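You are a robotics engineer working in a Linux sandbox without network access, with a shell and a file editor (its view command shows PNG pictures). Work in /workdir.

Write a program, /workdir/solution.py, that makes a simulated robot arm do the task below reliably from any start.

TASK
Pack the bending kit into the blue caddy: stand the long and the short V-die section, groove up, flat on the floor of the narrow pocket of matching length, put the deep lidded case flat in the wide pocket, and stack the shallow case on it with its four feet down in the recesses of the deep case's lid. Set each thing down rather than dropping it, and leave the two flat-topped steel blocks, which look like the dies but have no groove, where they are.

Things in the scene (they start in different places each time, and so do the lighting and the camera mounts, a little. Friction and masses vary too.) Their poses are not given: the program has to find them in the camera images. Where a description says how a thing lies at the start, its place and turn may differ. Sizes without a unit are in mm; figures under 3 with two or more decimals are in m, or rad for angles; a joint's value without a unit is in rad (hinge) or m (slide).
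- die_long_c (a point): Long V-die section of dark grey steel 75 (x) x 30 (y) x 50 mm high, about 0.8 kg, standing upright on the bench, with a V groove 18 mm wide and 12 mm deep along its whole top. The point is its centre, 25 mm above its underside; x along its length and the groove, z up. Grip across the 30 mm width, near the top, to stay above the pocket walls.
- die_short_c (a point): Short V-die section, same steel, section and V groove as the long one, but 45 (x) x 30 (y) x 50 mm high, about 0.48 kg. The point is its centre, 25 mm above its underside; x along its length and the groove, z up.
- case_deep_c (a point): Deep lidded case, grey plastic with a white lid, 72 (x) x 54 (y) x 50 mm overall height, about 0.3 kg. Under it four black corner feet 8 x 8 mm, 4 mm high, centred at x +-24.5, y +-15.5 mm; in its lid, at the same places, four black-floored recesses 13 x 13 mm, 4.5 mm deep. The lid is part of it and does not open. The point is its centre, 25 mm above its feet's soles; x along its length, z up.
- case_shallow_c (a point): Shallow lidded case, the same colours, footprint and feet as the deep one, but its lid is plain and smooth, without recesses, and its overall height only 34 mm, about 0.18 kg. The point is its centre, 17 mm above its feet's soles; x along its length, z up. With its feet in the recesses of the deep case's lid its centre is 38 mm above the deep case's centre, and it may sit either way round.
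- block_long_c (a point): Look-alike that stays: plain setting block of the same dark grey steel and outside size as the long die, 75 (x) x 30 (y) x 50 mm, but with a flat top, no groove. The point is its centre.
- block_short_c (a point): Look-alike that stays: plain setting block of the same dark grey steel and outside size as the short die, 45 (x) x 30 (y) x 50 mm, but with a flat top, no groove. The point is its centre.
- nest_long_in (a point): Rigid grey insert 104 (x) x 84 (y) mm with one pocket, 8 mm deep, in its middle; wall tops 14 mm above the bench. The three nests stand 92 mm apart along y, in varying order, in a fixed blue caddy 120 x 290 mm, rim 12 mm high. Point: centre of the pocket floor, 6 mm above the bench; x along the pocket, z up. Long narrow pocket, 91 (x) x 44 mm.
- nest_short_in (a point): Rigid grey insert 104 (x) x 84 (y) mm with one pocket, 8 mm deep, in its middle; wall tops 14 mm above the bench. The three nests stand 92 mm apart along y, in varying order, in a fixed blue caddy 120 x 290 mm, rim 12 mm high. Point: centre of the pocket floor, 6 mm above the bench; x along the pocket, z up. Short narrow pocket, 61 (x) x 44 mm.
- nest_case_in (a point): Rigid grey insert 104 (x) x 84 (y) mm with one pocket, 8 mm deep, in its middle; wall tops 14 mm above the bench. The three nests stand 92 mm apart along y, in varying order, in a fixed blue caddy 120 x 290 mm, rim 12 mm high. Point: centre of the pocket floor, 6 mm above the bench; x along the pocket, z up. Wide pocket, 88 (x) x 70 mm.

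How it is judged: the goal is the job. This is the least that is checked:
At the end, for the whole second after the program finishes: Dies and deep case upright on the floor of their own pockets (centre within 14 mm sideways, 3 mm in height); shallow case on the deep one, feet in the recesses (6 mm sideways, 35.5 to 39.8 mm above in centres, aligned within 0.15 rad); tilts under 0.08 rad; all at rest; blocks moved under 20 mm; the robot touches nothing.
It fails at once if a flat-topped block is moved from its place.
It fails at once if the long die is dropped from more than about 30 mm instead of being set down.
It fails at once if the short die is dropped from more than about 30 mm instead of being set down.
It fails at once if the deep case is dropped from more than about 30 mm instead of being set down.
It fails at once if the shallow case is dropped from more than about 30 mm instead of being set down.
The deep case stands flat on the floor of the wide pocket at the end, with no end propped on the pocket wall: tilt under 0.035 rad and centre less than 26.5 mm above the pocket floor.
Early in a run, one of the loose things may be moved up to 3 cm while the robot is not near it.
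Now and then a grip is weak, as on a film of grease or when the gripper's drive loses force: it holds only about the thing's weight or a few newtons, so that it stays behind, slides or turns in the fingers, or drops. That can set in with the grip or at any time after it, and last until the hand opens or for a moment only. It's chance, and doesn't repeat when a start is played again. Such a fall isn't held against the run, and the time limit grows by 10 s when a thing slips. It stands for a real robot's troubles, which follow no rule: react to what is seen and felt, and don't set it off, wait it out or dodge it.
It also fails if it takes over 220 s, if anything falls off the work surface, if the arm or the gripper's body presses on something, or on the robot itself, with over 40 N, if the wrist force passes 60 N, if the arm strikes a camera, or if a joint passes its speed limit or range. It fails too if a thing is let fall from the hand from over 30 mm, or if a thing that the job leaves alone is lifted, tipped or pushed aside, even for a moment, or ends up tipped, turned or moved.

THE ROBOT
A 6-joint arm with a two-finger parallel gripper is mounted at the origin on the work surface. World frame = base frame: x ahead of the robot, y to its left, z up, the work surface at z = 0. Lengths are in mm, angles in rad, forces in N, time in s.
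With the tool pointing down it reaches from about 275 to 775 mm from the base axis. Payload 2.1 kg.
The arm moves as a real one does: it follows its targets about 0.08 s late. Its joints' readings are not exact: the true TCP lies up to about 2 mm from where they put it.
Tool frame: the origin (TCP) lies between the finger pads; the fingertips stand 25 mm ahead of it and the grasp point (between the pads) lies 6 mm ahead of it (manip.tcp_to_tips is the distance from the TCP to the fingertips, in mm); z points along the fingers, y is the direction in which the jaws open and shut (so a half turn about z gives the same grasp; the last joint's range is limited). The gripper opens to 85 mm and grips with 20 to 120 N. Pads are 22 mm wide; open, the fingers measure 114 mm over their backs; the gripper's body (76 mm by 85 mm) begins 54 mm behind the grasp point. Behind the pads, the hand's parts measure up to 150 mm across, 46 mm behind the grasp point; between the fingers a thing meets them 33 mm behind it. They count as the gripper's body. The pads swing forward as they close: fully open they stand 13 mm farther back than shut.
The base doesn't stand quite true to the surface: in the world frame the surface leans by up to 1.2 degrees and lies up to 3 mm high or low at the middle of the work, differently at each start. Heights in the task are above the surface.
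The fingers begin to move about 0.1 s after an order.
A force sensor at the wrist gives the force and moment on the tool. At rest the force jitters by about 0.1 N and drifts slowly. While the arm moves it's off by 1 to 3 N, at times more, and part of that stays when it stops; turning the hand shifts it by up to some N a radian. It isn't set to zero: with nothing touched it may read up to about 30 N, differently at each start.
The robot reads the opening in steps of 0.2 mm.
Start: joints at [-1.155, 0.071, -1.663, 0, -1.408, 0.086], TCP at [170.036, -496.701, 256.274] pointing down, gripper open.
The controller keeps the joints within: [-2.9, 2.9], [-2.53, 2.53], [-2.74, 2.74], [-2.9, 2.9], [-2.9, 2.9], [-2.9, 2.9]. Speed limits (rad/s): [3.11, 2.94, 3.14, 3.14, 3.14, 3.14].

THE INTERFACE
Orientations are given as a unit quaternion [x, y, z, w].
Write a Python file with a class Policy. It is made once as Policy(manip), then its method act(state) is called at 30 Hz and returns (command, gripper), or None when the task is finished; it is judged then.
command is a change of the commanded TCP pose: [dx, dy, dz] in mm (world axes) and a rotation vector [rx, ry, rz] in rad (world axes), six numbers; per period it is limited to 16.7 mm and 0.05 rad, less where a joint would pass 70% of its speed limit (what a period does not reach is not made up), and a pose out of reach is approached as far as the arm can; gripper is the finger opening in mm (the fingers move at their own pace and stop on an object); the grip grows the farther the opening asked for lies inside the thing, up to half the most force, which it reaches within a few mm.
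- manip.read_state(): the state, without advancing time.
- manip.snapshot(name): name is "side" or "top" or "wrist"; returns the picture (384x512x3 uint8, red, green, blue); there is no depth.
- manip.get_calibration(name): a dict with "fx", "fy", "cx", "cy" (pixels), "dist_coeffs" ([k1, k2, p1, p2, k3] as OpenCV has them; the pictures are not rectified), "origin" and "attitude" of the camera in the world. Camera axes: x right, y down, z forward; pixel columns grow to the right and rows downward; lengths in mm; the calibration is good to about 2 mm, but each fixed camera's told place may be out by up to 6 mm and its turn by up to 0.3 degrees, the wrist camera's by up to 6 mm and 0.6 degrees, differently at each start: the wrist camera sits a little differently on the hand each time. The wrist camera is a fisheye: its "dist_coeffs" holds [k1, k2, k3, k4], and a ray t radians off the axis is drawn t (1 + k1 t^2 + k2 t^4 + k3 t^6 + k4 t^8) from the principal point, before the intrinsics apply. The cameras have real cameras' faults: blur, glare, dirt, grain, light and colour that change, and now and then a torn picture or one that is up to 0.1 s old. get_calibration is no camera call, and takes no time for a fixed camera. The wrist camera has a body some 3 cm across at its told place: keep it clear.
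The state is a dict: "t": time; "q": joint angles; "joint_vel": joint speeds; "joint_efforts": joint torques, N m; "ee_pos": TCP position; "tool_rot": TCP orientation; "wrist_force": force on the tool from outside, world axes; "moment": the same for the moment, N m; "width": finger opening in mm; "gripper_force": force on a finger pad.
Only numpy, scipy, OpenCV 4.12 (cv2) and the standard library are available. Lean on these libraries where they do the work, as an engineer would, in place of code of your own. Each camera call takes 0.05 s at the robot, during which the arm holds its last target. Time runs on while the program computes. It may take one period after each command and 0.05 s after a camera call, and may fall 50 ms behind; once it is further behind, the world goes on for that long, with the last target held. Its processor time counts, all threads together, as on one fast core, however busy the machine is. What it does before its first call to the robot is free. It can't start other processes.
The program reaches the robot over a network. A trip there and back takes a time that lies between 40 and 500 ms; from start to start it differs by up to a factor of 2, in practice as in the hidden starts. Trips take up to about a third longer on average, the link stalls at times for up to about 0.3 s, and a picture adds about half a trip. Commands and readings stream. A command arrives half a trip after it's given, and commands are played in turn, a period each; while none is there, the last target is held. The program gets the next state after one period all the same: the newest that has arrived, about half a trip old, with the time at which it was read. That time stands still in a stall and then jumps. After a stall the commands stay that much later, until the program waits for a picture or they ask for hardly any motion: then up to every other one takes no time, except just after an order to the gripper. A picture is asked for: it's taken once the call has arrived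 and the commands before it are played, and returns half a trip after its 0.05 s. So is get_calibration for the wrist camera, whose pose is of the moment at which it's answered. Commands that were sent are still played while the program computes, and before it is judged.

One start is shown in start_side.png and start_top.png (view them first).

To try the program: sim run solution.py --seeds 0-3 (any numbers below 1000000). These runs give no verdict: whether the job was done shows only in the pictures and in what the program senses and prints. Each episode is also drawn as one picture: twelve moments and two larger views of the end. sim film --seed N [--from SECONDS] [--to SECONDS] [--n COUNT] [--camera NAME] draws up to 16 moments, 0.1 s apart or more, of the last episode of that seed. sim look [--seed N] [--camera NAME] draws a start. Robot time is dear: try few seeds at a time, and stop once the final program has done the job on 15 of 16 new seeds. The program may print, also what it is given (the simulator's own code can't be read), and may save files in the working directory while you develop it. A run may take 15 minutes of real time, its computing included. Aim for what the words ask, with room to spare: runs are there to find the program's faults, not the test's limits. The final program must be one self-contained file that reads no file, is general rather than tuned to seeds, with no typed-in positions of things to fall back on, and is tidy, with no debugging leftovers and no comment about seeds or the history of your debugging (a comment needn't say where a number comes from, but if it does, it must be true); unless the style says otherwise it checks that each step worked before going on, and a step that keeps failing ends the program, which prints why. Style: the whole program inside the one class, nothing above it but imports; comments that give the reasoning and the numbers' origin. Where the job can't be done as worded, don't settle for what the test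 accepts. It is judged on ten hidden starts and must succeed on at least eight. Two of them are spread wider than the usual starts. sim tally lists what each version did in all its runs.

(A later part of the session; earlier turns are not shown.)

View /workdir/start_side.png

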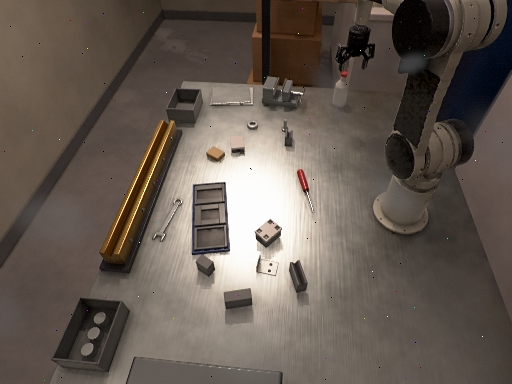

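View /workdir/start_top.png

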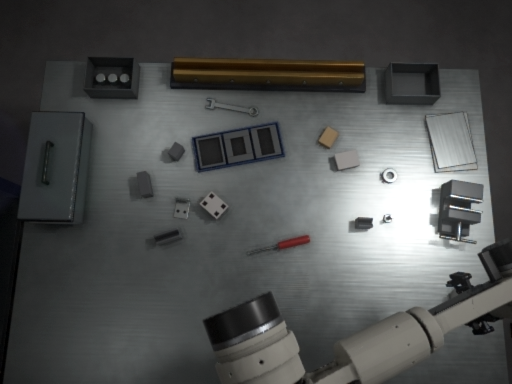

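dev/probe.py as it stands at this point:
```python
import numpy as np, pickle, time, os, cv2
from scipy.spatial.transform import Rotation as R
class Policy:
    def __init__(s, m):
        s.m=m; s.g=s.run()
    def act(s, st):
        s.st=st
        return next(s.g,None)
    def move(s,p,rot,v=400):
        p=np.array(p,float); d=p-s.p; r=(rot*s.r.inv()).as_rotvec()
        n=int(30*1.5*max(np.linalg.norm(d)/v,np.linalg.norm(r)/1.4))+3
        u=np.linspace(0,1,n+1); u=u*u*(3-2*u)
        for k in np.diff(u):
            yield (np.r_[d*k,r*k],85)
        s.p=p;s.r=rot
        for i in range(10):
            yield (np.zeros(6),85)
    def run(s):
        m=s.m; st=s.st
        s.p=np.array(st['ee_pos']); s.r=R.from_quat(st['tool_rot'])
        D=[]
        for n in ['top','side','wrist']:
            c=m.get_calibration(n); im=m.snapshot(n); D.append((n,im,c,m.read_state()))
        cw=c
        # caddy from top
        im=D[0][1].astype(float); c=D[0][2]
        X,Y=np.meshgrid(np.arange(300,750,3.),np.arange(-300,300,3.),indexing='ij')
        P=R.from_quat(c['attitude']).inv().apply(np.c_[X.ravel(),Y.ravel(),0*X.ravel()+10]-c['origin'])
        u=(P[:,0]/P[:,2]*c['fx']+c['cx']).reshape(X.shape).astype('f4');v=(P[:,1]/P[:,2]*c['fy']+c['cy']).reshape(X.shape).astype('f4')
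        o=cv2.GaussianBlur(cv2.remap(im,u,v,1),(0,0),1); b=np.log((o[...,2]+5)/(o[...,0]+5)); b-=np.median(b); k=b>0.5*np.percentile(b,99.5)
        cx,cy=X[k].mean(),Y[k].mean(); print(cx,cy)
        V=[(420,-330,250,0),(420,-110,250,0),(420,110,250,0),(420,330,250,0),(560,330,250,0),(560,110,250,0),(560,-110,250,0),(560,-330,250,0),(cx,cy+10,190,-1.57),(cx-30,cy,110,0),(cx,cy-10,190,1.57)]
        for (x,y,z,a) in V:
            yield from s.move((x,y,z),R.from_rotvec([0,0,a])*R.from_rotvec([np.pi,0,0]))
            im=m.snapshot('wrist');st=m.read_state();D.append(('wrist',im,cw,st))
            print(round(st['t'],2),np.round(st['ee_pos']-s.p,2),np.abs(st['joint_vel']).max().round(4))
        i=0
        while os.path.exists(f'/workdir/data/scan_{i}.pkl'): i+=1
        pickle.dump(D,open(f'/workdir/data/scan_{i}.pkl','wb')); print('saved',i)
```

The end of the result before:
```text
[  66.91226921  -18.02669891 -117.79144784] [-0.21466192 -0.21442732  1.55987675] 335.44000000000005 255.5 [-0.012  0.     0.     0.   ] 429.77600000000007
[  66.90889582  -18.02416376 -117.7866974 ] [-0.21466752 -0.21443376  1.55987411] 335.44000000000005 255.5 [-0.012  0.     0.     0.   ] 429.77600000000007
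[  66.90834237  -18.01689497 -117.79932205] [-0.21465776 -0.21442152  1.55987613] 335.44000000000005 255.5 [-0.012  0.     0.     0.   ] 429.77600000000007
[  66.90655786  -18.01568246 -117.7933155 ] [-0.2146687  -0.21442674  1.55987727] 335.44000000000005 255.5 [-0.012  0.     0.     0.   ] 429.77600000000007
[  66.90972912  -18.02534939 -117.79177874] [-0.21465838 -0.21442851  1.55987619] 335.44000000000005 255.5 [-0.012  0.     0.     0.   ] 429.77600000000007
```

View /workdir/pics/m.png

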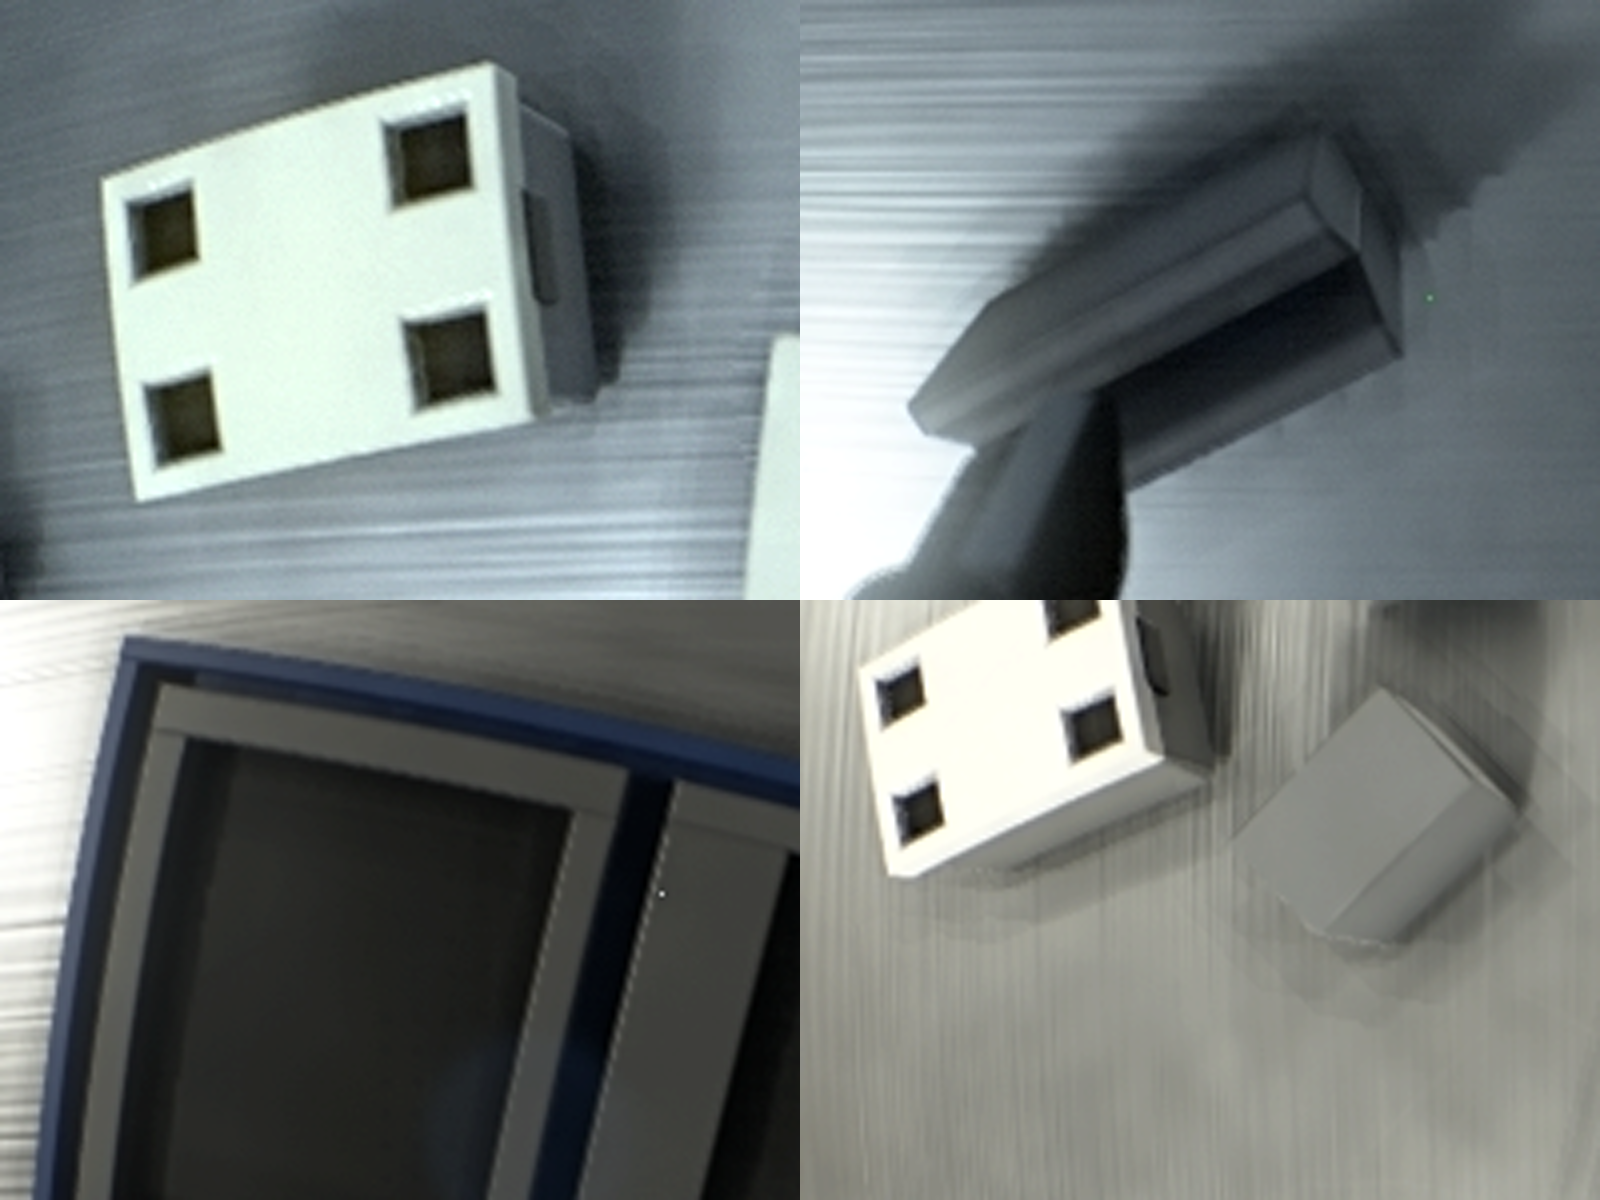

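```bash
cd /workdir; cat > dev/vision.py <<'E'
import itertools
from types import SimpleNamespace as Record

import cv2
import numpy as np
from scipy.optimize import least_squares
from scipy.spatial.transform import Rotation as Rot


class Policy:
    SIZE = {"long die": (75, 30, 50), "short die": (45, 30, 50), "deep case": (72, 54, 50),
            "shallow case": (72, 54, 34), "long block": (75, 30, 50), "short block": (45, 30, 50)}
    POCKET = {"long die": (91, 44), "short die": (61, 44), "deep case": (88, 70)}

    def setup(self, cal, st):
        cv2.setNumThreads(1)
        self.K = np.array([[cal["fx"], 0, cal["cx"]], [0, cal["fy"], cal["cy"]], [0, 0, 1]])
        self.D = np.array(cal["dist_coeffs"], float)[:4]
        self.told_mount = np.linalg.inv(self.tool_pose(st)) @ self.pose(cal["origin"], Rot.from_quat(cal["attitude"]).as_rotvec())
        self.calib = np.zeros(9)
        self.mount, self.bench = self.frames(self.calib)
        self.models = {n: self.part_model(n) for n in self.SIZE}

    # ------------------------------------------------------------------ geometry
    @staticmethod
    def pose(p=(0, 0, 0), r=(0, 0, 0)):
        T = np.eye(4)
        T[:3, :3] = cv2.Rodrigues(np.array(r, float))[0]
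        T[:3, 3] = p
        return T

    @staticmethod
    def apply(T, pts):
        return pts @ T[:3, :3].T + T[:3, 3]

    @staticmethod
    def yaw_of(T):
        return np.arctan2(T[1, 0], T[0, 0])

    def tool_pose(self, state):
        return self.pose(state["ee_pos"], Rot.from_quat(state["tool_rot"]).as_rotvec())

    def frames(self, c):
        mount = self.told_mount @ self.pose(c[:3], c[3:6])
        middle = self.pose((500, 0, 0))
        return mount, middle @ self.pose((0, 0, c[6]), (c[7], c[8], 0)) @ np.linalg.inv(middle)

    def project(self, pts):
        flat = pts.reshape(-1, 3)
        rays = flat[:, :2] / np.maximum(flat[:, 2:], 1.0)
        return cv2.fisheye.distortPoints(rays[None], self.K, self.D).reshape(pts.shape[:-1] + (2,))

    def camera(self, view):
        """The camera's pose in the bench frame."""
        return np.linalg.inv(self.bench) @ view.tool @ self.mount

    # ------------------------------------------------------------------ models
    @staticmethod
    def rim(cx, cy, lx, ly, z, step=0, wall=1):
        """The four edges of a level rectangle; step > 0: brighter inside."""
        corners = [np.array([cx + a * lx / 2, cy + b * ly / 2, z]) for a, b in ((1, -1), (1, 1), (-1, 1), (-1, -1))]
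        outward = [(1, 0, 0), (0, 1, 0), (-1, 0, 0), (0, -1, 0)]
        return [(corners[i], corners[(i + 1) % 4], (0, 0, 1), wall * np.array(outward[i]), step, "top") for i in range(4)]

    def part_model(self, name):
        lx, ly, lz = self.SIZE[name]
        x, y, z = lx / 2, ly / 2, lz / 2
        edges = []
        if "die" in name:
            outline = [(-y, -z), (y, -z), (y, z), (9, z), (0, z - 12), (-9, z), (-y, z)]
        else:
            outline = [(-y, -z + 4 * ("case" in name)), (y, -z + 4 * ("case" in name)), (y, z), (-y, z)]
        normals = []
        for (y0, z0), (y1, z1) in zip(outline, outline[1:] + outline[:1]):
            normals.append(np.array([0, z1 - z0, y0 - y1]) / np.hypot(y1 - y0, z1 - z0))
            for s in (-1, 1):
                edges.append(((s * x, y0, z0), (s * x, y1, z1), normals[-1], (s, 0, 0), 0, "outline"))
        for i, (y0, z0) in enumerate(outline):
            kind = "valley" if y0 == 0 else "lip" if abs(y0) == 9 else "outline"
            edges.append(((-x, y0, z0), (x, y0, z0), normals[i - 1], normals[i], 0, kind))
        if name == "deep case":
            for a, b in itertools.product((-24.5, 24.5), (-15.5, 15.5)):
                edges += [e[:3] + ((0, 0, 1), -1, "recess") for e in self.rim(a, b, 13, 13, z)]
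        return self.pack(edges, 26)

    def caddy_model(self, order):
        edges = []
        for k, name in enumerate(order):
            edges += self.rim(0, 92 * (k - 1), 104, 84, 14, 1) + self.rim(0, 92 * (k - 1), *self.POCKET[name], 14, -1, -1)
        return self.pack(edges, 45)

    @staticmethod
    def pack(edges, longest):
        rows = []
        for a, b, n1, n2, step, kind in edges:
            a, b = np.array(a, float), np.array(b, float)
            cuts = np.linspace(a, b, int(np.ceil(np.linalg.norm(b - a) / longest)) + 1)
            rows += [(p, q, n1, n2, step, kind) for p, q in zip(cuts, cuts[1:])]
        a, b, n1, n2, step, kind = (np.array(c) for c in zip(*rows))
        return Record(a=a, b=b, n1=n1, n2=n2, step=step, kind=kind, mid=(a + b) / 2, length=np.linalg.norm(b - a, axis=1))

    # ------------------------------------------------------------------ pictures
    def make_view(self, rgb, state):
        grey = cv2.cvtColor(rgb, cv2.COLOR_RGB2GRAY)
        median = cv2.medianBlur(grey, 3)
        grey = np.where(cv2.absdiff(grey, median) > 25, median, grey).astype(np.float32)
        view = Record(rgb=rgb, grey=cv2.GaussianBlur(grey, (0, 0), 0.6), tool=self.tool_pose(state), width=state["width"], t=state["t"])
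        view.free = self.hand_mask(view.width, 12)
        return view

    def hand_mask(self, width, margin):
        w = width / 2
        tip = 25 - 13 * (width / 85) ** 2
        boxes = [((-38, 38), (-43, 43), (-70, -48))]
        for s in (-1, 1):
            boxes += [((-11, 11), (s * w, s * (w + 9)), (tip - 38, tip)),
                      ((-14, 14), (s * (w + 2), s * (w + 24)), (tip - 60, tip - 36)),
                      ((-19, 19), (s * 12, s * (w + 5)), (tip - 70, tip - 48))]
        free = np.full((384, 512), 255, np.uint8)
        for box in boxes:
            px = self.project(self.apply(np.linalg.inv(self.mount), np.array(list(itertools.product(*box)), float)))
            cv2.fillConvexPoly(free, cv2.convexHull(px.round().astype(np.int32)), 0)
        free = cv2.erode(free, cv2.getStructuringElement(cv2.MORPH_ELLIPSE, (2 * margin + 1,) * 2))
        free[:3] = free[-3:] = free[:, :3] = free[:, -3:] = 0
        return free

    @staticmethod
    def sample(image, px, how=cv2.INTER_LINEAR):
        flat = px.reshape(px.shape[0], -1, 2).astype(np.float32)
        return cv2.remap(image, flat, None, how).reshape(px.shape[:-1] + image.shape[2:])

    def measure(self, view, model, T, reach):
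        """Find each visible edge piece within `reach` pixels of where pose T puts it."""
        to_cam = np.linalg.inv(self.camera(view)) @ T
        sight = np.linalg.inv(to_cam)[:3, 3] - model.mid
        sight /= np.linalg.norm(sight, axis=1, keepdims=True)
        f1, f2 = (sight * model.n1).sum(1), (sight * model.n2).sum(1)
        facing = np.where(model.kind == "valley", np.minimum(f1, f2), np.maximum(f1, f2)) > 0.12
        along = np.linspace(0.1, 0.9, 11)[None, :, None]
        px = self.project(self.apply(to_cam, model.a[:, None] + along * (model.b - model.a)[:, None]))
        span = px[:, -1] - px[:, 0]
        size = np.linalg.norm(span, axis=1)
        idx = np.flatnonzero(facing & (size > 5) & (self.sample(view.free, px, cv2.INTER_NEAREST).min(1) > 0))
        if len(idx) < 3:
            return None
        px, size = px[idx], size[idx]
        normal = np.c_[span[idx, 1], -span[idx, 0]] / size[:, None]
        offsets = np.arange(-reach - 4, reach + 4.1, 0.5)
        strip = self.sample(view.grey, px[:, :, None] + offsets[:, None] * normal[:, None, None])
        slope = strip[..., 2:] - strip[..., :-2]
        offsets = offsets[1:-1]
        mean = slope.mean(1)
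        step = model.step[idx, None]
        height = np.where(step == 0, np.abs(mean), np.maximum(step * mean, 0))
        noise = np.sqrt(slope.var(1).mean(1)) * 0.5 + 0.3
        peak = np.zeros(height.shape, bool)
        peak[:, 1:-1] = (height[:, 1:-1] > height[:, :-2]) & (height[:, 1:-1] >= height[:, 2:])
        merit = peak * (np.abs(offsets) <= reach) * np.sqrt(height) * np.exp(-(offsets / reach) ** 2)
        k = merit.argmax(1).clip(1, len(offsets) - 2)
        rows = np.arange(len(idx))
        left, top, right = (height[rows, k + j] for j in (-1, 0, 1))
        shift = offsets[k] + 0.25 * (right - left) / np.maximum(2 * top - left - right, 1e-6)
        found = merit.max(1) > 0
        shift = np.where(found, shift, 0)
        clarity = found * top ** 2 / (top ** 2 + (2 * noise) ** 2 + (0.7 * np.median(np.abs(mean), axis=1)) ** 2)
        return Record(view=view, idx=idx, points=model.mid[idx], normal=normal, shift=shift, clarity=clarity, size=size,
                      target=(px[:, 5] * normal).sum(1) + shift, weight=clarity * np.sqrt(np.minimum(size, 25) / 25))

    def measure_all(self, views, model, T, reach):
        return [m for m in (self.measure(v, model, T, reach) for v in views) if m is not None]

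    def nudge(self, T, d):
        """T moved by d: a shift and a turn about its own centre, both in bench axes."""
        out = self.pose(T[:3, 3] + d[:3], d[3:])
        out[:3, :3] = out[:3, :3] @ T[:3, :3]
        return out

    def fit(self, views, model, T, sigma, reaches=(4, 2.5, 1.5)):
        """Fit a pose to the edges seen; sigma is how far each of its six coordinates may stray (0: fixed)."""
        sigma = np.array(sigma, float)
        basis = np.diag(sigma)[:, sigma > 0]
        x = np.zeros(basis.shape[1])
        for reach in reaches:
            seen = self.measure_all(views, model, self.nudge(T, basis @ x), reach)
            if not seen:
                break
            to_cam = np.concatenate([np.repeat(np.linalg.inv(self.camera(m.view))[None], len(m.idx), 0) for m in seen])
            points, normal, target, weight = (np.concatenate([getattr(m, k) for m in seen]) for k in ("points", "normal", "target", "weight"))

            def residual(x):
                pts = np.einsum("nij,nj->ni", to_cam[:, :3, :3], self.apply(self.nudge(T, basis @ x), points)) + to_cam[:, :3, 3]
                return np.r_[weight * self.soften((self.project(pts) * normal).sum(1) - target, reach / 3), x] 
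            x = least_squares(residual, x, method="lm", max_nfev=4 * (len(x) + 1), xtol=1e-3, ftol=1e-3).x
        return self.nudge(T, basis @ x)

    @staticmethod
    def soften(error, scale):
        """Cauchy loss on pixel errors, in units of 0.4 px of noise."""
        return np.sign(error) * scale * np.sqrt(np.log1p((error / scale) ** 2)) / 0.4

    def support(self, views, model, T, kinds=None):
        """Share of the model's visible edge length that the pictures confirm."""
        got = total = 0.0
        for m in self.measure_all(views, model, T, 2):
            size = m.size * (np.isin(model.kind[m.idx], kinds) if kinds else 1)
            got += (size * m.clarity * np.exp(-0.5 * (m.shift / 0.9) ** 2)).sum()
            total += size.sum()
        return got / (total + 30)

    def edge_map(self, views, z, box, cell):
        """Edge directions (as doubled angles) of all views, laid over each other on the level z."""
        xs, ys = np.arange(box[0], box[1], cell), np.arange(box[2], box[3], cell)
        grid = np.dstack([*np.meshgrid(xs, ys), np.full((len(ys), len(xs)), z)])
        field = np.zeros((len(ys), len(xs), 2), np.float32)
        count = np.zeros((len(ys), len(xs)), np.float32)
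        for view in views:
            cam = self.camera(view)
            coarse = self.project(self.apply(np.linalg.inv(cam), cv2.resize(grid, (len(xs) // 6, len(ys) // 6))))
            px = self.project(self.apply(np.linalg.inv(cam), grid)).astype(np.float32)
            free = cv2.erode(self.sample(view.free, px, cv2.INTER_NEAREST), np.ones((3, 3), np.uint8)) > 0
            if not free.any():
                continue
            pixel = (cam[2, 3] - z) / self.K[0, 0]
            flat = self.sample(cv2.GaussianBlur(view.grey, (0, 0), 0.45 * cell / pixel), px)
            gx, gy = cv2.Sobel(flat, -1, 1, 0) / 8, cv2.Sobel(flat, -1, 0, 1) / 8
            power = gx * gx + gy * gy
            scale = free / (power + cv2.blur(power, (7, 7)) * 0.5 + 0.5)
            field += np.dstack([(gx * gx - gy * gy) * scale, 2 * gx * gy * scale])
            count += free
        return Record(field=field / (count[..., None] + 0.7), xs=xs, ys=ys, cell=cell)

    def candidates(self, edges, model, rest, yaws, count):
        """The poses at which the model's top edges match the edge map best."""
        a, b = self.apply(rest, model.a), self.apply(rest, model.b)
        on_top = np.minimum(a[:, 2], b[:, 2]) > max(a[:, 2].max(), b[:, 2].max()) - 0.1
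        a, b = a[on_top], b[on_top]
        half = int(np.linalg.norm(np.r_[a, b][:, :2], axis=1).max() / edges.cell) + 2
        field = cv2.copyMakeBorder(edges.field, *[half] * 4, cv2.BORDER_CONSTANT)
        pts = a[:, None] + np.linspace(0.02, 0.98, 25)[:, None] * (b - a)[:, None]
        share = np.repeat(model.length[on_top], 25) / model.length[on_top].sum() / 25
        heading = np.repeat(np.arctan2(*(b - a)[:, 1::-1].T), 25)
        scores = []
        for yaw in yaws:
            col, row = (self.apply(self.pose(r=(0, 0, yaw)), pts.reshape(-1, 3))[:, :2] / edges.cell + half).round().astype(int).T
            template = np.zeros((2 * half + 1, 2 * half + 1, 2), np.float32)
            np.add.at(template, (row, col), -share[:, None] * np.c_[np.cos(2 * (heading + yaw)), np.sin(2 * (heading + yaw))])
            scores.append(cv2.matchTemplate(field, template, cv2.TM_CCORR))
        scores = np.array(scores)
        best, which = scores.max(0), scores.argmax(0)
        rows, cols = np.nonzero(best == cv2.dilate(best, np.ones((7, 7), np.uint8)))
        order = np.argsort(-best[rows, cols])[:count]
        return [(best[r, c], self.pose((edges.xs[c], edges.ys[r], 0), (0, 0, yaws[which[r, c]])) @ rest) for r, c in zip(rows[order], cols[order])]

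    def adjust(self, sightings, poses, scale):
        """Bundle adjustment of camera mount, bench plane and the places of the things seen."""
        names = list(poses)
        views = list({id(m.view): m.view for _, m in sightings}.values())
        index = {id(v): i for i, v in enumerate(views)}
        thing = np.concatenate([[names.index(n)] * len(m.idx) for n, m in sightings])
        shot = np.concatenate([[index[id(m.view)]] * len(m.idx) for _, m in sightings])
        points, normal, target, weight = (np.concatenate([getattr(m, k) for _, m in sightings]) for k in ("points", "normal", "target", "weight"))
        sigma = np.array([3.5] * 3 + [0.006] * 3 + [2, 0.012, 0.012])
        tools = np.linalg.inv([v.tool for v in views])
        n = 9 + 3 * len(names)

        def placed(x):
            return [self.nudge(poses[k], np.array([d[0], d[1], 0, 0, 0, d[2] / 50])) for k, d in zip(names, x[9:n].reshape(-1, 3))]

        def residual(x):
            mount, bench = self.frames(x[:9] * sigma)
            chain = (np.linalg.inv(mount) @ tools @ bench)[:, None] @ np.array(placed(x))[None]
            T = chain[shot, thing]
            pts = np.einsum("nij,nj->ni", T[:, :3, :3], points) + T[:, :3, 3] + 0.3 * x[n:].reshape(-1, 3)[shot]
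            return np.r_[weight * self.soften((self.project(pts) * normal).sum(1) - target, scale), x[:9], 0.01 * x[9:n], x[n:]]
        x = np.r_[self.calib / sigma, np.zeros(3 * (len(names) + len(views)))]
        x = least_squares(residual, x, max_nfev=8, ftol=1e-3).x
        self.slack = 0.3*x[n:].reshape(-1,3)
        self.calib = x[:9] * sigma
        self.mount, self.bench = self.frames(self.calib)
        return dict(zip(names, placed(x)))
E
cat > dev/t1.py <<'E'
import sys,pickle,time,itertools; sys.path.insert(0,'dev')
from vision import *
np.set_printoptions(precision=2,suppress=True,linewidth=200)
def draw(P,v,model,T,im,col=(0,255,0),k=2):
    m=P.measure(v,model,T,2)
    if m is None: return
    C=np.linalg.inv(P.camera(v))@T
    a=P.project(P.apply(C,model.a[m.idx]));b=P.project(P.apply(C,model.b[m.idx]))
    for p,q in zip(a,b): cv2.line(im,tuple(((p*k+(k-1)/2)*16).astype(int)),tuple(((q*k+(k-1)/2)*16).astype(int)),col,1,cv2.LINE_AA,4)
if __name__=='__main__':
  for i in range(5):
    D=pickle.load(open(f'data/scan_{i}.pkl','rb'))
    P=Policy();P.setup(D[2][2],D[2][3])
    V=[P.make_view(d[1],d[3]) for d in D[3:]]
    t=time.process_time()
    E=P.edge_map(V[:8],14,(330,720,-250,250),3)
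    best=[]
    for order in itertools.permutations(P.POCKET):
        s,T=P.candidates(E,P.caddy_model(order),np.eye(4),np.arange(-.7,.7,.035),1)[0]; best.append((s,order,T))
    best.sort(key=lambda b:-b[0]); print([round(float(b[0]),2) for b in best],best[0][1],best[0][2][:2,3],time.process_time()-t)
    M=P.caddy_model(best[0][1]);T=best[0][2]
    S=[]
    for v in V[8:]:
        E=P.edge_map([v],14,(T[0,3]-90,T[0,3]+90,T[1,3]-180,T[1,3]+180),2)
        s,Tv=P.candidates(E,M,np.eye(4),P.yaw_of(T)+np.arange(-.04,.041,.02),1)[0]
        Tv=P.fit([v],M,Tv,(5,5,6,.02,.02,.03),(6,4,2)); print(s,Tv[:3,3],P.support([v],M,Tv))
        S.append(('c',P.measure(v,M,Tv,2)))
    T=P.adjust(S,{'c':T},3)['c']; print(P.calib[:3],np.degrees(P.calib[3:6]),P.calib[6],np.degrees(P.calib[7:]))
    T=P.adjust([('c',m) for m in P.measure_all(V,M,T,3)],{'c':T},1)['c']; print(P.calib[:3],np.degrees(P.calib[3:6]),P.calib[6],np.degrees(P.calib[7:]),time.process_time()-t)
    print(np.array([P.support([v],M,T) for v in V]))
    for v in V: v.free=P.hand_mask(v.width,6)
    maps={z:P.edge_map(V,z,(250,770,-520,520),2) for z in (34,50)}
    print('maps',time.process_time()-t)
    F={}
    for n,sz in P.SIZE.items():
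        C=P.candidates(maps[sz[2]],P.models[n],P.pose((0,0,sz[2]/2)),np.arange(0,np.pi,np.pi/36),6)
        print(n); L=[]
        for s,Tc in C:
            Tc=P.fit(V,P.models[n],Tc,(4,4,0,0,0,.1)); sp=P.support(V,P.models[n],Tc); L.append((sp,Tc))
            print('   %.2f'%s,Tc[:2,3].round(0),'%.2f'%P.yaw_of(Tc),'sup %.2f'%sp,'feat %.2f'%P.support(V,P.models[n],Tc,['valley','lip','recess']))
        F[n]=max(L,key=lambda l:l[0])[1]
    print(time.process_time()-t)
    ims=[]
    for v in V:
        im=cv2.resize(v.rgb[...,::-1],None,fx=2,fy=2,interpolation=cv2.INTER_CUBIC); draw(P,v,M,T,im)
        for n in F: draw(P,v,P.models[n],F[n],im,(0,0,255) if 'block' in n else (0,255,255))
        cs,_=cv2.findContours(v.free,cv2.RETR_LIST,cv2.CHAIN_APPROX_SIMPLE); cv2.drawContours(im,[c*2 for c in cs],-1,(255,0,255))
        ims.append(im)
    cv2.imwrite(f'pics/o{i}.png',np.vstack([np.hstack([ims[0],ims[3]]),np.hstack([ims[7],ims[9]])]))
E
OPENBLAS_NUM_THREADS=1 python3 dev/t1.py
```

```text
Traceback (most recent call last):
  File "/workdir/dev/t1.py", line 16, in <module>
    E=P.edge_map(V[:8],14,(330,720,-250,250),3)
  File "/workdir/dev/vision.py", line 218, in edge_map
    coarse = self.project(self.apply(np.linalg.inv(cam), cv2.resize(grid, (len(xs) // 6, len(ys) // 6))))
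                                                         ~~~~~~~~~~^^^^^^^^^^^^^^^^^^^^^^^^^^^^^^^^^^^^
cv2.error: OpenCV(4.12.0) /io/opencv/modules/imgproc/src/resize.cpp:4086: error: (-215:Assertion failed) func != 0 in function 'resize'
```

```bash
cd /workdir; python3 - <<'E'
s=open('dev/vision.py').read()
s=s.replace('''        xs, ys = np.arange(box[0], box[1], cell), np.arange(box[2], box[3], cell)
        grid = np.dstack([*np.meshgrid(xs, ys), np.full((len(ys), len(xs)), z)])
''','''        xs, ys = np.arange(box[0], box[1], cell), np.arange(box[2], box[3], cell)
        # Only every third cell is projected; the map in between is smooth enough to interpolate.
        gx, gy = np.meshgrid(*(c[0] + cell * np.arange(-2, len(c) + 5, 3.0) for c in (xs, ys)))
        grid = np.dstack([gx, gy, np.full(gx.shape, z)])
''')
s=s.replace('''            coarse = self.project(self.apply(np.linalg.inv(cam), cv2.resize(grid, (len(xs) // 6, len(ys) // 6))))
            px = self.project(self.apply(np.linalg.inv(cam), grid)).astype(np.float32)
''','''            px = self.project(self.apply(np.linalg.inv(cam), grid)).astype(np.float32)
            px = cv2.resize(px, None, fx=3, fy=3)[3:3 + len(ys), 3:3 + len(xs)]
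''')
open('dev/vision.py','w').write(s)
E
OPENBLAS_NUM_THREADS=1 python3 dev/t1.py
```

```text
[0.55, 0.47, 0.44, 0.4, 0.39, 0.38] ('short die', 'deep case', 'long die') [ 621. -103.] 1.01001896
0.32088655 [ 623.44 -102.63   -2.43] 0.944592022170359
0.38287616 [ 622.16 -103.03   -2.42] 0.939812682093562
0.26018265 [ 622.58 -104.52   -2.26] 0.9375028648968331
[ 0.41  0.12 -1.34] [0.13 0.01 0.02] -0.4318605289716386 [-0.24  0.56]
[ 0.27  0.72 -1.41] [0.25 0.02 0.08] -0.5097046833354476 [-0.25  0.51] 1.1749567920000001
[0.83 0.81 0.82 0.   0.42 0.83 0.93 0.92 0.94 0.91 0.93]
maps 1.262312686
long die
   0.38 [638. -53.] 2.89 sup 0.28 feat 0.16
   0.35 [648.   9.] 2.89 sup 0.29 feat 0.25
   0.33 [ 676. -116.] 1.32 sup 0.32 feat 0.38
   0.33 [ 674. -123.] 1.31 sup 0.31 feat 0.37
   0.33 [585.  -3.] 1.32 sup 0.32 feat 0.40
   0.31 [ 672. -131.] 1.32 sup 0.30 feat 0.37
short die
   0.37 [373. 269.] 0.54 sup 0.66 feat 0.62
   0.36 [629. -50.] 2.89 sup 0.26 feat 0.16
   0.35 [647. -55.] 2.89 sup 0.24 feat 0.14
   0.35 [637. -52.] 2.89 sup 0.25 feat 0.15
   0.33 [589.  10.] 1.32 sup 0.30 feat 0.40
   0.33 [ 670. -113.] 1.28 sup 0.31 feat 0.44
deep case
   0.49 [566. 343.] 2.92 sup 0.73 feat 0.85
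   0.26 [559. 353.] 1.35 sup 0.45 feat 0.39
   0.25 [555. 336.] 1.35 sup 0.42 feat 0.36
   0.25 [573. 332.] 1.35 sup 0.41 feat 0.30
   0.24 [577. 349.] 1.35 sup 0.42 feat 0.34
   0.21 [584. 339.] 2.92 sup 0.37 feat 0.10
shallow case
   0.59 [ 414. -217.] 0.07 sup 0.65 feat 0.00
   0.30 [ 538. -344.] 0.19 sup 0.33 feat 0.00
   0.30 [566. 346.] 2.93 sup 0.44 feat 0.00
   0.30 [ 401. -218.] 0.07 sup 0.46 feat 0.00
   0.30 [ 536. -333.] 0.15 sup 0.43 feat 0.00
   0.30 [ 428. -216.] 0.07 sup 0.46 feat 0.00
long block
   0.44 [521. 264.] 3.10 sup 0.69 feat 0.00
   0.32 [570. 354.] 2.92 sup 0.44 feat 0.00
   0.31 [564. 331.] 2.92 sup 0.44 feat 0.00
   0.30 [519. 234.] 3.09 sup 0.30 feat 0.00
   0.29 [646. -21.] 2.89 sup 0.29 feat 0.00
   0.29 [639. -53.] 2.89 sup 0.38 feat 0.00
short block
   0.37 [506. 264.] 3.09 sup 0.49 feat 0.00
   0.35 [536. 263.] 3.10 sup 0.58 feat 0.00
   0.32 [374. 270.] 0.54 sup 0.58 feat 0.00
   0.28 [555. 358.] 2.92 sup 0.36 feat 0.00
   0.27 [582. 352.] 2.92 sup 0.34 feat 0.00
   0.26 [550. 334.] 2.93 sup 0.40 feat 0.00
5.518270504999999
[0.56, 0.48, 0.44, 0.44, 0.43, 0.42] ('long die', 'short die', 'deep case') [600.   8.] 0.8925749840000003
0.23468375 [602.37   9.89   3.46] 0.9080276114385314
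0.4292909 [600.17   8.52   3.51] 0.892750078748507
0.31322095 [601.06   6.25   3.15] 0.8477677552961029
[-0.54 -1.62  0.6 ] [0.07 0.23 0.06] 0.3307859598338204 [ 0.2  -0.96]
[-0.62 -0.63  0.35] [ 0.24  0.28 -0.17] 0.18215100721742675 [ 0.26 -1.15] 1.0404624910000004
[0.75 0.86 0.79 0.81 0.79 0.87 0.92 0.86 0.91 0.84 0.84]
maps 1.1299815250000007
long die
   0.37 [ 438. -161.] 0.40 sup 0.56 feat 0.61
   0.35 [645. 455.] 1.58 sup 0.47 feat 0.53
   0.33 [ 347. -144.] 1.20 sup 0.22 feat 0.32
   0.32 [651. 451.] 1.57 sup 0.46 feat 0.50
   0.31 [662. 428.] 1.58 sup 0.50 feat 0.43
   0.31 [662. 417.] 1.58 sup 0.53 feat 0.48
short die
   0.38 [ 447. -158.] 0.40 sup 0.48 feat 0.63
   0.35 [ 411. -288.] 1.99 sup 0.56 feat 0.49
   0.34 [ 455. -180.] 0.40 sup 0.37 feat 0.41
   0.32 [645. 447.] 1.59 sup 0.42 feat 0.51
   0.31 [ 627. -112.] 0.05 sup 0.33 feat 0.39
   0.31 [ 326. -155.] 1.08 sup 0.24 feat 0.29
deep case
   0.52 [594. 244.] 1.75 sup 0.63 feat 0.84
   0.27 [605. 237.] 0.18 sup 0.42 feat 0.35
   0.25 [602. 255.] 0.18 sup 0.40 feat 0.37
   0.24 [584. 252.] 0.18 sup 0.34 feat 0.34
   0.20 [597. 226.] 1.75 sup 0.33 feat 0.15
   0.20 [564. 239.] 1.75 sup 0.30 feat 0.44
shallow case
   0.59 [442. 343.] 0.83 sup 0.80 feat 0.00
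   0.41 [ 615. -253.] 0.01 sup 0.42 feat 0.00
   0.35 [ 623. -253.] 0.00 sup 0.39 feat 0.00
   0.33 [432. 332.] 0.83 sup 0.56 feat 0.00
   0.31 [ 623. -244.] 1.58 sup 0.32 feat 0.00
   0.30 [595. 252.] 1.76 sup 0.32 feat 0.00
long block
   0.51 [473. 219.] -0.02 sup 0.74 feat 0.00
   0.35 [582. 243.] 1.75 sup 0.43 feat 0.00
   0.31 [606. 247.] 1.75 sup 0.28 feat 0.00
   0.31 [552. 238.] 1.75 sup 0.30 feat 0.00
   0.31 [472. 189.] -0.02 sup 0.39 feat 0.00
   0.28 [645. 466.] 1.57 sup 0.44 feat 0.00
short block
   0.44 [458. 219.] -0.02 sup 0.61 feat 0.00
   0.42 [488. 219.] -0.03 sup 0.60 feat 0.00
   0.36 [ 576. -397.] 0.35 sup 0.55 feat 0.00
   0.29 [584. 228.] 1.76 sup 0.36 feat 0.00
   0.26 [ 627. -256.] -0.02 sup 0.41 feat 0.00
   0.26 [604. 261.] 1.75 sup 0.27 feat 0.00
5.127858421000001
[0.45, 0.39, 0.36, 0.35, 0.34, 0.31] ('short die', 'long die', 'deep case') [ 420. -112.] 0.8123395920000007
0.26201665 [ 424.85 -105.67   -2.67] 0.9266741930532308
0.31247914 [ 420.38 -112.93   -2.52] 0.9438706168103361
0.32208735 [ 428.28 -117.84   -2.65] 0.9387966178794399
[-0.43 -5.47 -2.26] [ 0.05 -0.22 -0.03] -0.23042935352239866 [ 0.67 -0.36]
[-0.75 -5.59 -2.44] [-0.02 -0.13 -0.51] -0.2745707181149325 [ 0.7  -0.27] 0.9347467890000001
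[0.86 0.91 0.83 0.   0.   0.   0.   0.87 0.93 0.9  0.94]
maps 0.9984339440000003
long die
   0.45 [666. 135.] 1.55 sup 0.63 feat 0.71
   0.37 [ 356. -119.] 1.30 sup 0.28 feat 0.22
   0.34 [ 324. -134.] 1.20 sup 0.37 feat 0.51
   0.32 [372. -61.] 1.31 sup 0.30 feat 0.31
   0.29 [ 428. -135.] 2.90 sup 0.31 feat 0.28
   0.29 [ 614. -223.] 0.25 sup 0.25 feat 0.26
short die
   0.44 [ 527. -301.] 0.10 sup 0.59 feat 0.54
   0.40 [666. 150.] 1.54 sup 0.59 feat 0.70
   0.35 [ 353. -126.] 1.32 sup 0.27 feat 0.25
   0.32 [ 580. -271.] 1.83 sup 0.28 feat 0.35
   0.32 [ 326. -130.] 1.20 sup 0.33 feat 0.55
   0.31 [368. -76.] 1.32 sup 0.30 feat 0.31
deep case
   0.50 [ 624. -259.] 0.25 sup 0.63 feat 0.77
   0.25 [ 613. -253.] 1.82 sup 0.40 feat 0.24
   0.25 [ 617. -270.] 1.82 sup 0.44 feat 0.37
   0.22 [419. 334.] 0.45 sup 0.23 feat 0.05
   0.22 [ 635. -265.] 1.82 sup 0.43 feat 0.34
   0.21 [ 628. -275.] 0.27 sup 0.30 feat 0.09
shallow case
   0.57 [411. 347.] 0.45 sup 0.70 feat 0.00
   0.30 [ 626. -261.] 0.25 sup 0.48 feat 0.00
   0.30 [423. 343.] 2.02 sup 0.46 feat 0.00
   0.27 [406. 335.] 2.01 sup 0.43 feat 0.00
   0.25 [449. -34.] 2.90 sup 0.36 feat 0.00
   0.25 [439. -31.] 2.90 sup 0.32 feat 0.00
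long block
   0.35 [665. 135.] 1.54 sup 0.50 feat 0.00
   0.33 [ 625. -271.] 0.25 sup 0.34 feat 0.00
   0.30 [ 621. -244.] 0.29 sup 0.30 feat 0.00
   0.29 [ 350. -137.] 1.19 sup 0.25 feat 0.00
   0.28 [ 547. -214.] 0.74 sup 0.40 feat 0.00
   0.27 [ 421. -220.] 2.89 sup 0.32 feat 0.00
short block
   0.45 [ 535. -224.] 0.74 sup 0.60 feat 0.00
   0.32 [ 527. -301.] 0.11 sup 0.54 feat 0.00
   0.28 [ 614. -274.] 0.25 sup 0.26 feat 0.00
   0.27 [ 524. -278.] 0.09 sup 0.30 feat 0.00
   0.27 [ 640. -267.] 0.25 sup 0.35 feat 0.00
   0.26 [ 417. -188.] 2.91 sup 0.28 feat 0.00
4.721954533000002
[0.51, 0.45, 0.4, 0.39, 0.38, 0.37] ('deep case', 'long die', 'short die') [558.  20.] 0.8365518620000003
0.2954835 [554.37  20.37  -2.48] 0.9084671112439273
0.36445966 [558.07  21.43  -2.32] 0.9160973102050929
0.30212584 [557.45  25.49  -2.18] 0.9235140912132421
[-1.29  2.85 -1.53] [-0.02 -0.05 -0.  ] -0.7329698977385916 [ 0.97 -0.16]
[-1.41  3.04 -1.65] [-0.03  0.04 -0.54] -0.7891738017605789 [ 0.99 -0.05] 0.9763376350000001
[0.82 0.85 0.83 0.85 0.79 0.86 0.92 0.83 0.9  0.89 0.91]
maps 1.048795933000001
long die
   0.45 [547. 428.] 1.94 sup 0.66 feat 0.68
   0.31 [525. 419.] 1.94 sup 0.35 feat 0.39
   0.29 [565.  63.] 3.03 sup 0.26 feat 0.26
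   0.29 [ 293. -143.] 1.05 sup 0.24 feat 0.35
   0.29 [ 623. -204.] 1.57 sup 0.37 feat 0.46
   0.29 [ 287. -154.] 1.03 sup 0.23 feat 0.22
short die
   0.44 [552. 414.] 1.94 sup 0.60 feat 0.68
   0.34 [ 678. -294.] 2.44 sup 0.68 feat 0.73
   0.33 [528. 409.] 1.94 sup 0.33 feat 0.38
   0.30 [ 399. -236.] 0.21 sup 0.26 feat 0.16
   0.29 [456. 331.] 1.29 sup 0.31 feat 0.21
   0.29 [544. -16.] 3.02 sup 0.30 feat 0.36
deep case
   0.44 [421. 362.] 1.30 sup 0.67 feat 0.82
   0.21 [410. 356.] 2.87 sup 0.41 feat 0.30
   0.19 [415. 374.] 2.87 sup 0.40 feat 0.32
   0.19 [416. 345.] 1.30 sup 0.36 feat 0.12
   0.19 [427. 351.] 2.86 sup 0.41 feat 0.31
   0.16 [451. 354.] 1.29 sup 0.29 feat 0.44
shallow case
   0.29 [419. 372.] 1.30 sup 0.36 feat 0.00
   0.28 [546.  38.] 3.03 sup 0.35 feat 0.00
   0.26 [565.  36.] 3.01 sup 0.34 feat 0.00
   0.25 [536. -69.] 3.04 sup 0.33 feat 0.00
   0.25 [550. -70.] 3.02 sup 0.38 feat 0.00
   0.25 [602. 469.] 1.56 sup 0.35 feat 0.00
long block
   0.35 [547. 427.] 1.94 sup 0.58 feat 0.00
   0.30 [ 401. -235.] 0.26 sup 0.29 feat 0.00
   0.29 [432. 357.] 1.30 sup 0.39 feat 0.00
   0.27 [ 381. -210.] 0.26 sup 0.69 feat 0.00
   0.27 [524. 419.] 1.95 sup 0.32 feat 0.00
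   0.26 [460. 344.] 1.30 sup 0.32 feat 0.00
short block
   0.42 [547. 265.] 2.90 sup 0.61 feat 0.00
   0.36 [ 396. -206.] 0.26 sup 0.66 feat 0.00
   0.28 [ 409. -233.] 0.26 sup 0.34 feat 0.00
   0.26 [429. 346.] 1.30 sup 0.35 feat 0.00
   0.26 [661. 473.] 1.58 sup 0.48 feat 0.00
   0.26 [ 396. -237.] 0.26 sup 0.29 feat 0.00
4.562373443999999
[0.46, 0.39, 0.38, 0.37, 0.34, 0.33] ('short die', 'long die', 'deep case') [489. 104.] 0.8149432729999972
0.26170528 [491.89 108.26   7.12] 0.9219973500719023
0.28080055 [490.96 104.7    7.5 ] 0.9111195194807601
0.2724818 [494.36 103.53   7.56] 0.9307610222330575
[-1.79 -2.53  4.54] [0.23 0.1  0.09] 1.6508351982545035 [0.26 0.48]
[-1.86 -2.6   4.32] [ 0.19  0.15 -0.08] 1.578474709604078 [0.28 0.72] 0.947813833999998
[0.71 0.86 0.85 0.87 0.8  0.89 0.9  0.83 0.9  0.89 0.91]
maps 1.0163281509999997
long die
   0.33 [429.  76.] 1.49 sup 0.29 feat 0.34
   0.32 [427.  52.] 1.50 sup 0.28 feat 0.31
   0.32 [425.  42.] 1.55 sup 0.32 feat 0.41
   0.32 [424.  34.] 1.55 sup 0.30 feat 0.39
   0.32 [424.  24.] 1.54 sup 0.30 feat 0.38
   0.31 [714. 107.] 1.68 sup 0.27 feat 0.30
short die
   0.40 [550. 363.] 0.45 sup 0.65 feat 0.66
   0.33 [495.  79.] 0.02 sup 0.25 feat 0.27
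   0.33 [427.  52.] 1.49 sup 0.27 feat 0.30
   0.31 [715. 103.] 1.68 sup 0.25 feat 0.29
   0.31 [429.  75.] 1.49 sup 0.27 feat 0.31
   0.30 [491.  55.] -0.06 sup 0.27 feat 0.25
deep case
   0.48 [448. 355.] 2.94 sup 0.70 feat 0.84
   0.24 [456. 344.] 1.37 sup 0.44 feat 0.36
   0.21 [441. 365.] 1.37 sup 0.43 feat 0.38
   0.20 [459. 362.] 1.36 sup 0.42 feat 0.39
   0.18 [350. 372.] 1.15 sup 0.31 feat 0.05
   0.17 [431. 358.] 2.94 sup 0.33 feat 0.13
shallow case
   0.46 [339. 387.] 1.15 sup 0.53 feat 0.00
   0.28 [ 663. -263.] 0.42 sup 0.35 feat 0.00
   0.28 [522. 197.] 1.49 sup 0.44 feat 0.00
   0.27 [507. 114.] 3.07 sup 0.46 feat 0.00
   0.27 [444. 358.] 2.94 sup 0.44 feat 0.00
   0.26 [445. 367.] 3.00 sup 0.32 feat 0.00
long block
   0.43 [663. 223.] 0.70 sup 0.63 feat 0.00
   0.30 [451. 366.] 2.94 sup 0.42 feat 0.00
   0.27 [446. 346.] 3.05 sup 0.39 feat 0.00
   0.26 [494. 106.] 0.02 sup 0.27 feat 0.00
   0.24 [ 328. -142.] 1.28 sup 0.26 feat 0.00
   0.24 [499.  54.] 3.09 sup 0.25 feat 0.00
short block
   0.39 [392. 256.] 2.94 sup 0.61 feat 0.00
   0.37 [652. 213.] 0.70 sup 0.55 feat 0.00
   0.32 [552. 358.] 0.45 sup 0.42 feat 0.00
   0.32 [675. 233.] 0.73 sup 0.43 feat 0.00
   0.30 [547. 369.] 0.46 sup 0.43 feat 0.00
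   0.29 [ 655. -268.] 0.41 sup 0.47 feat 0.00
5.0870280659999985
```

View /workdir/pics/o3.png

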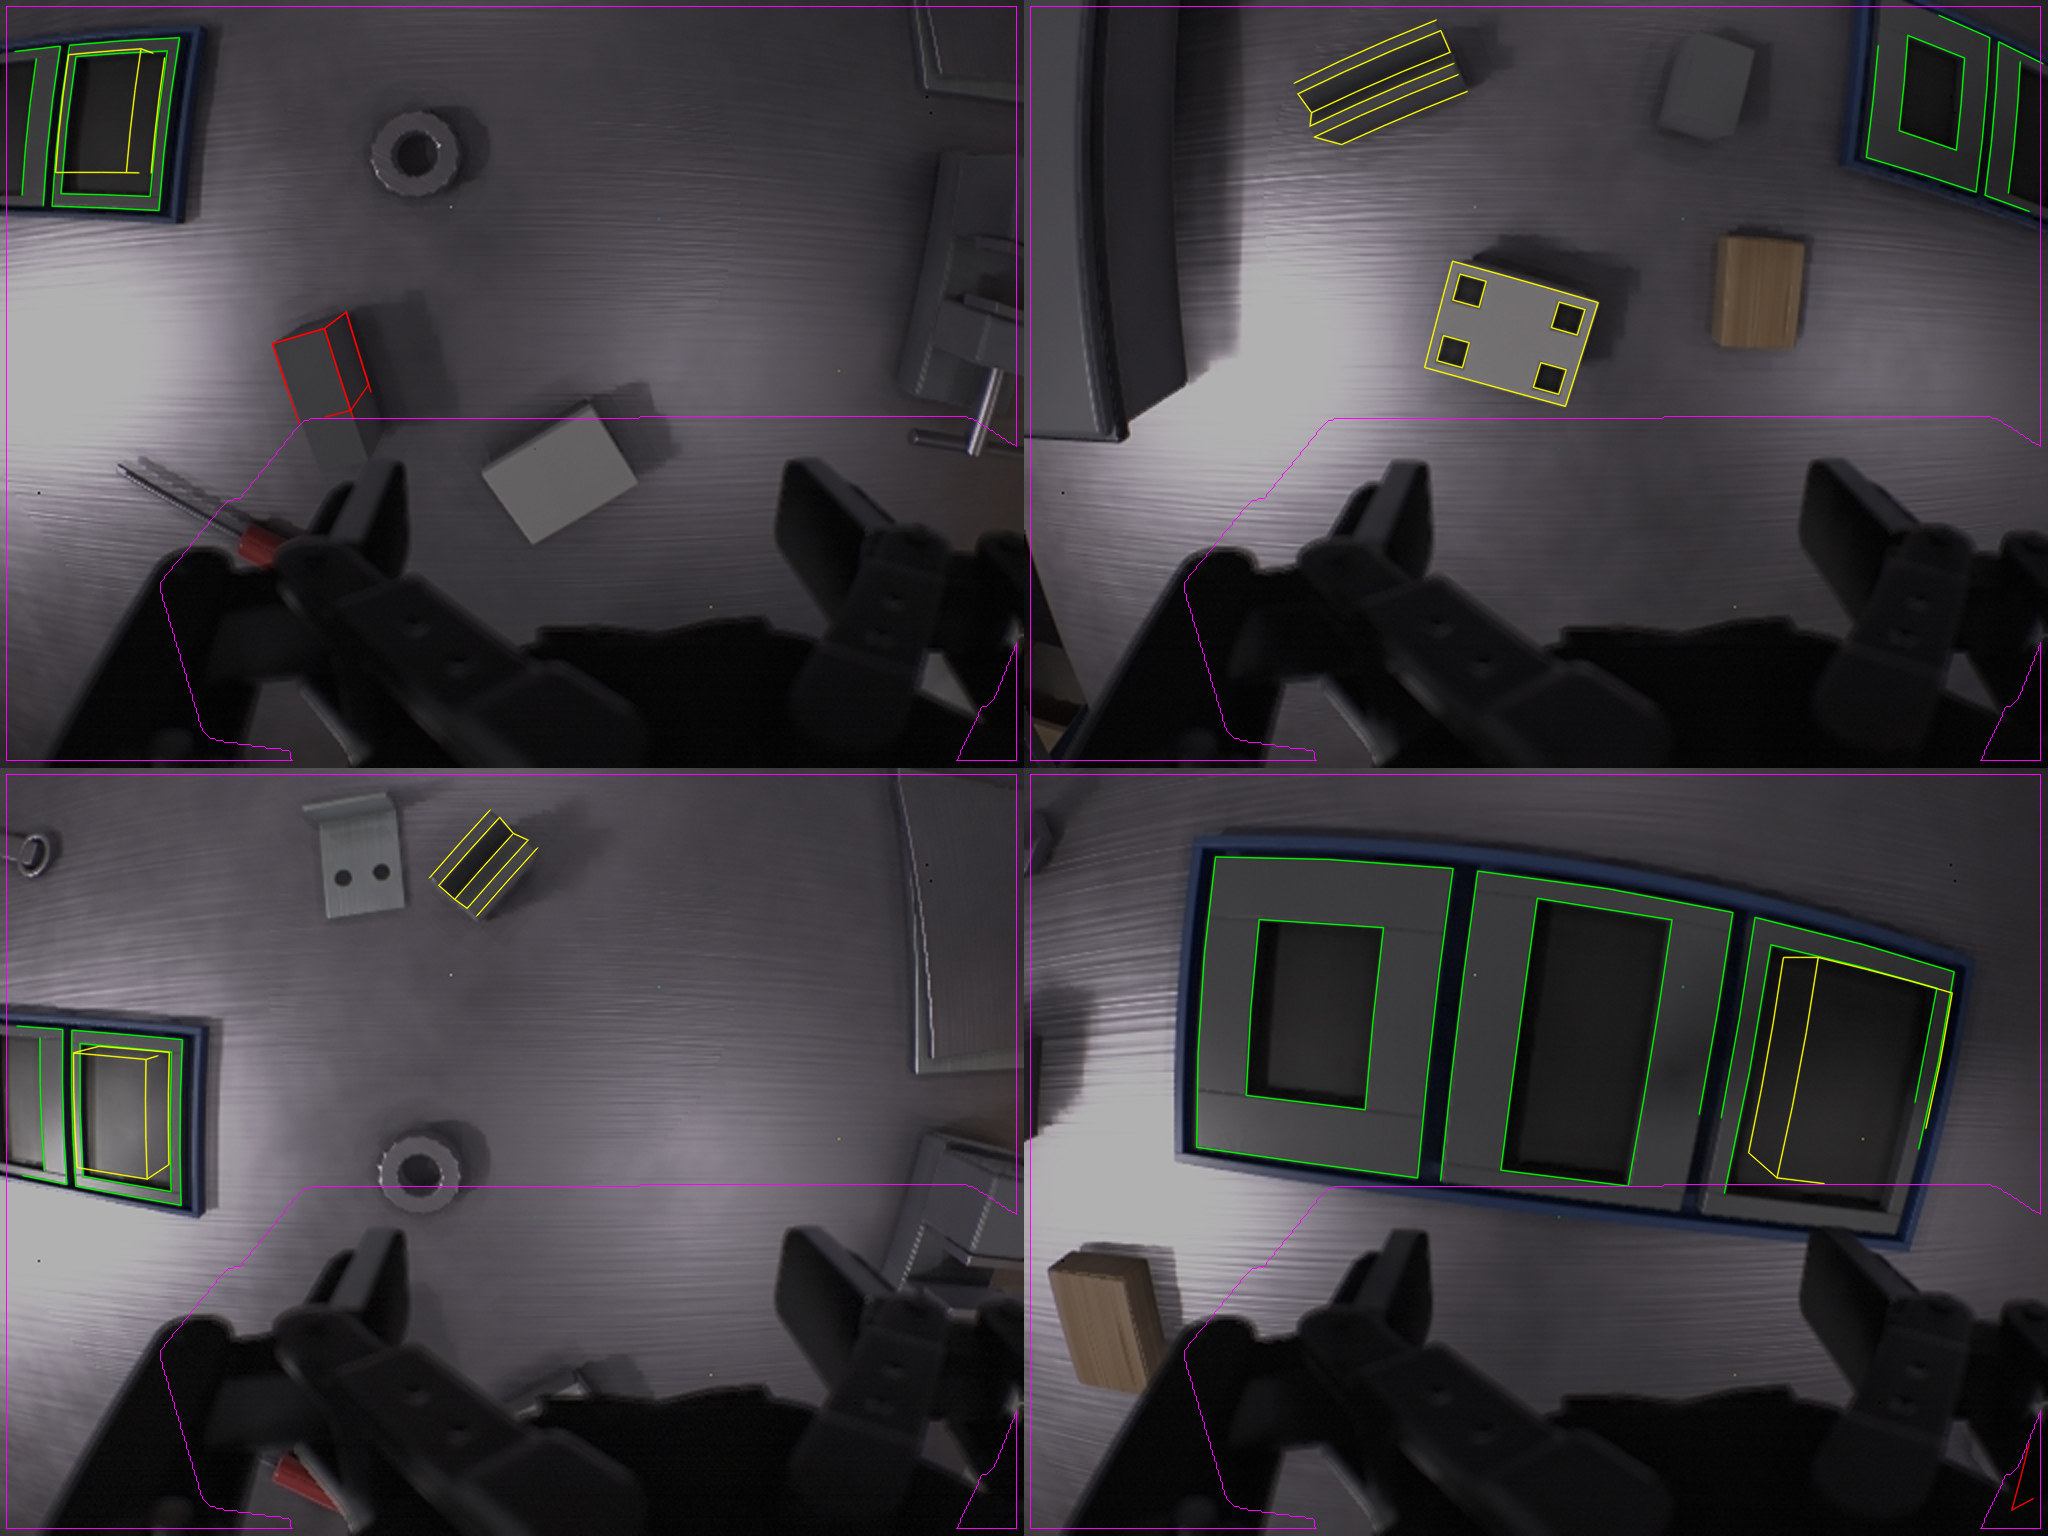

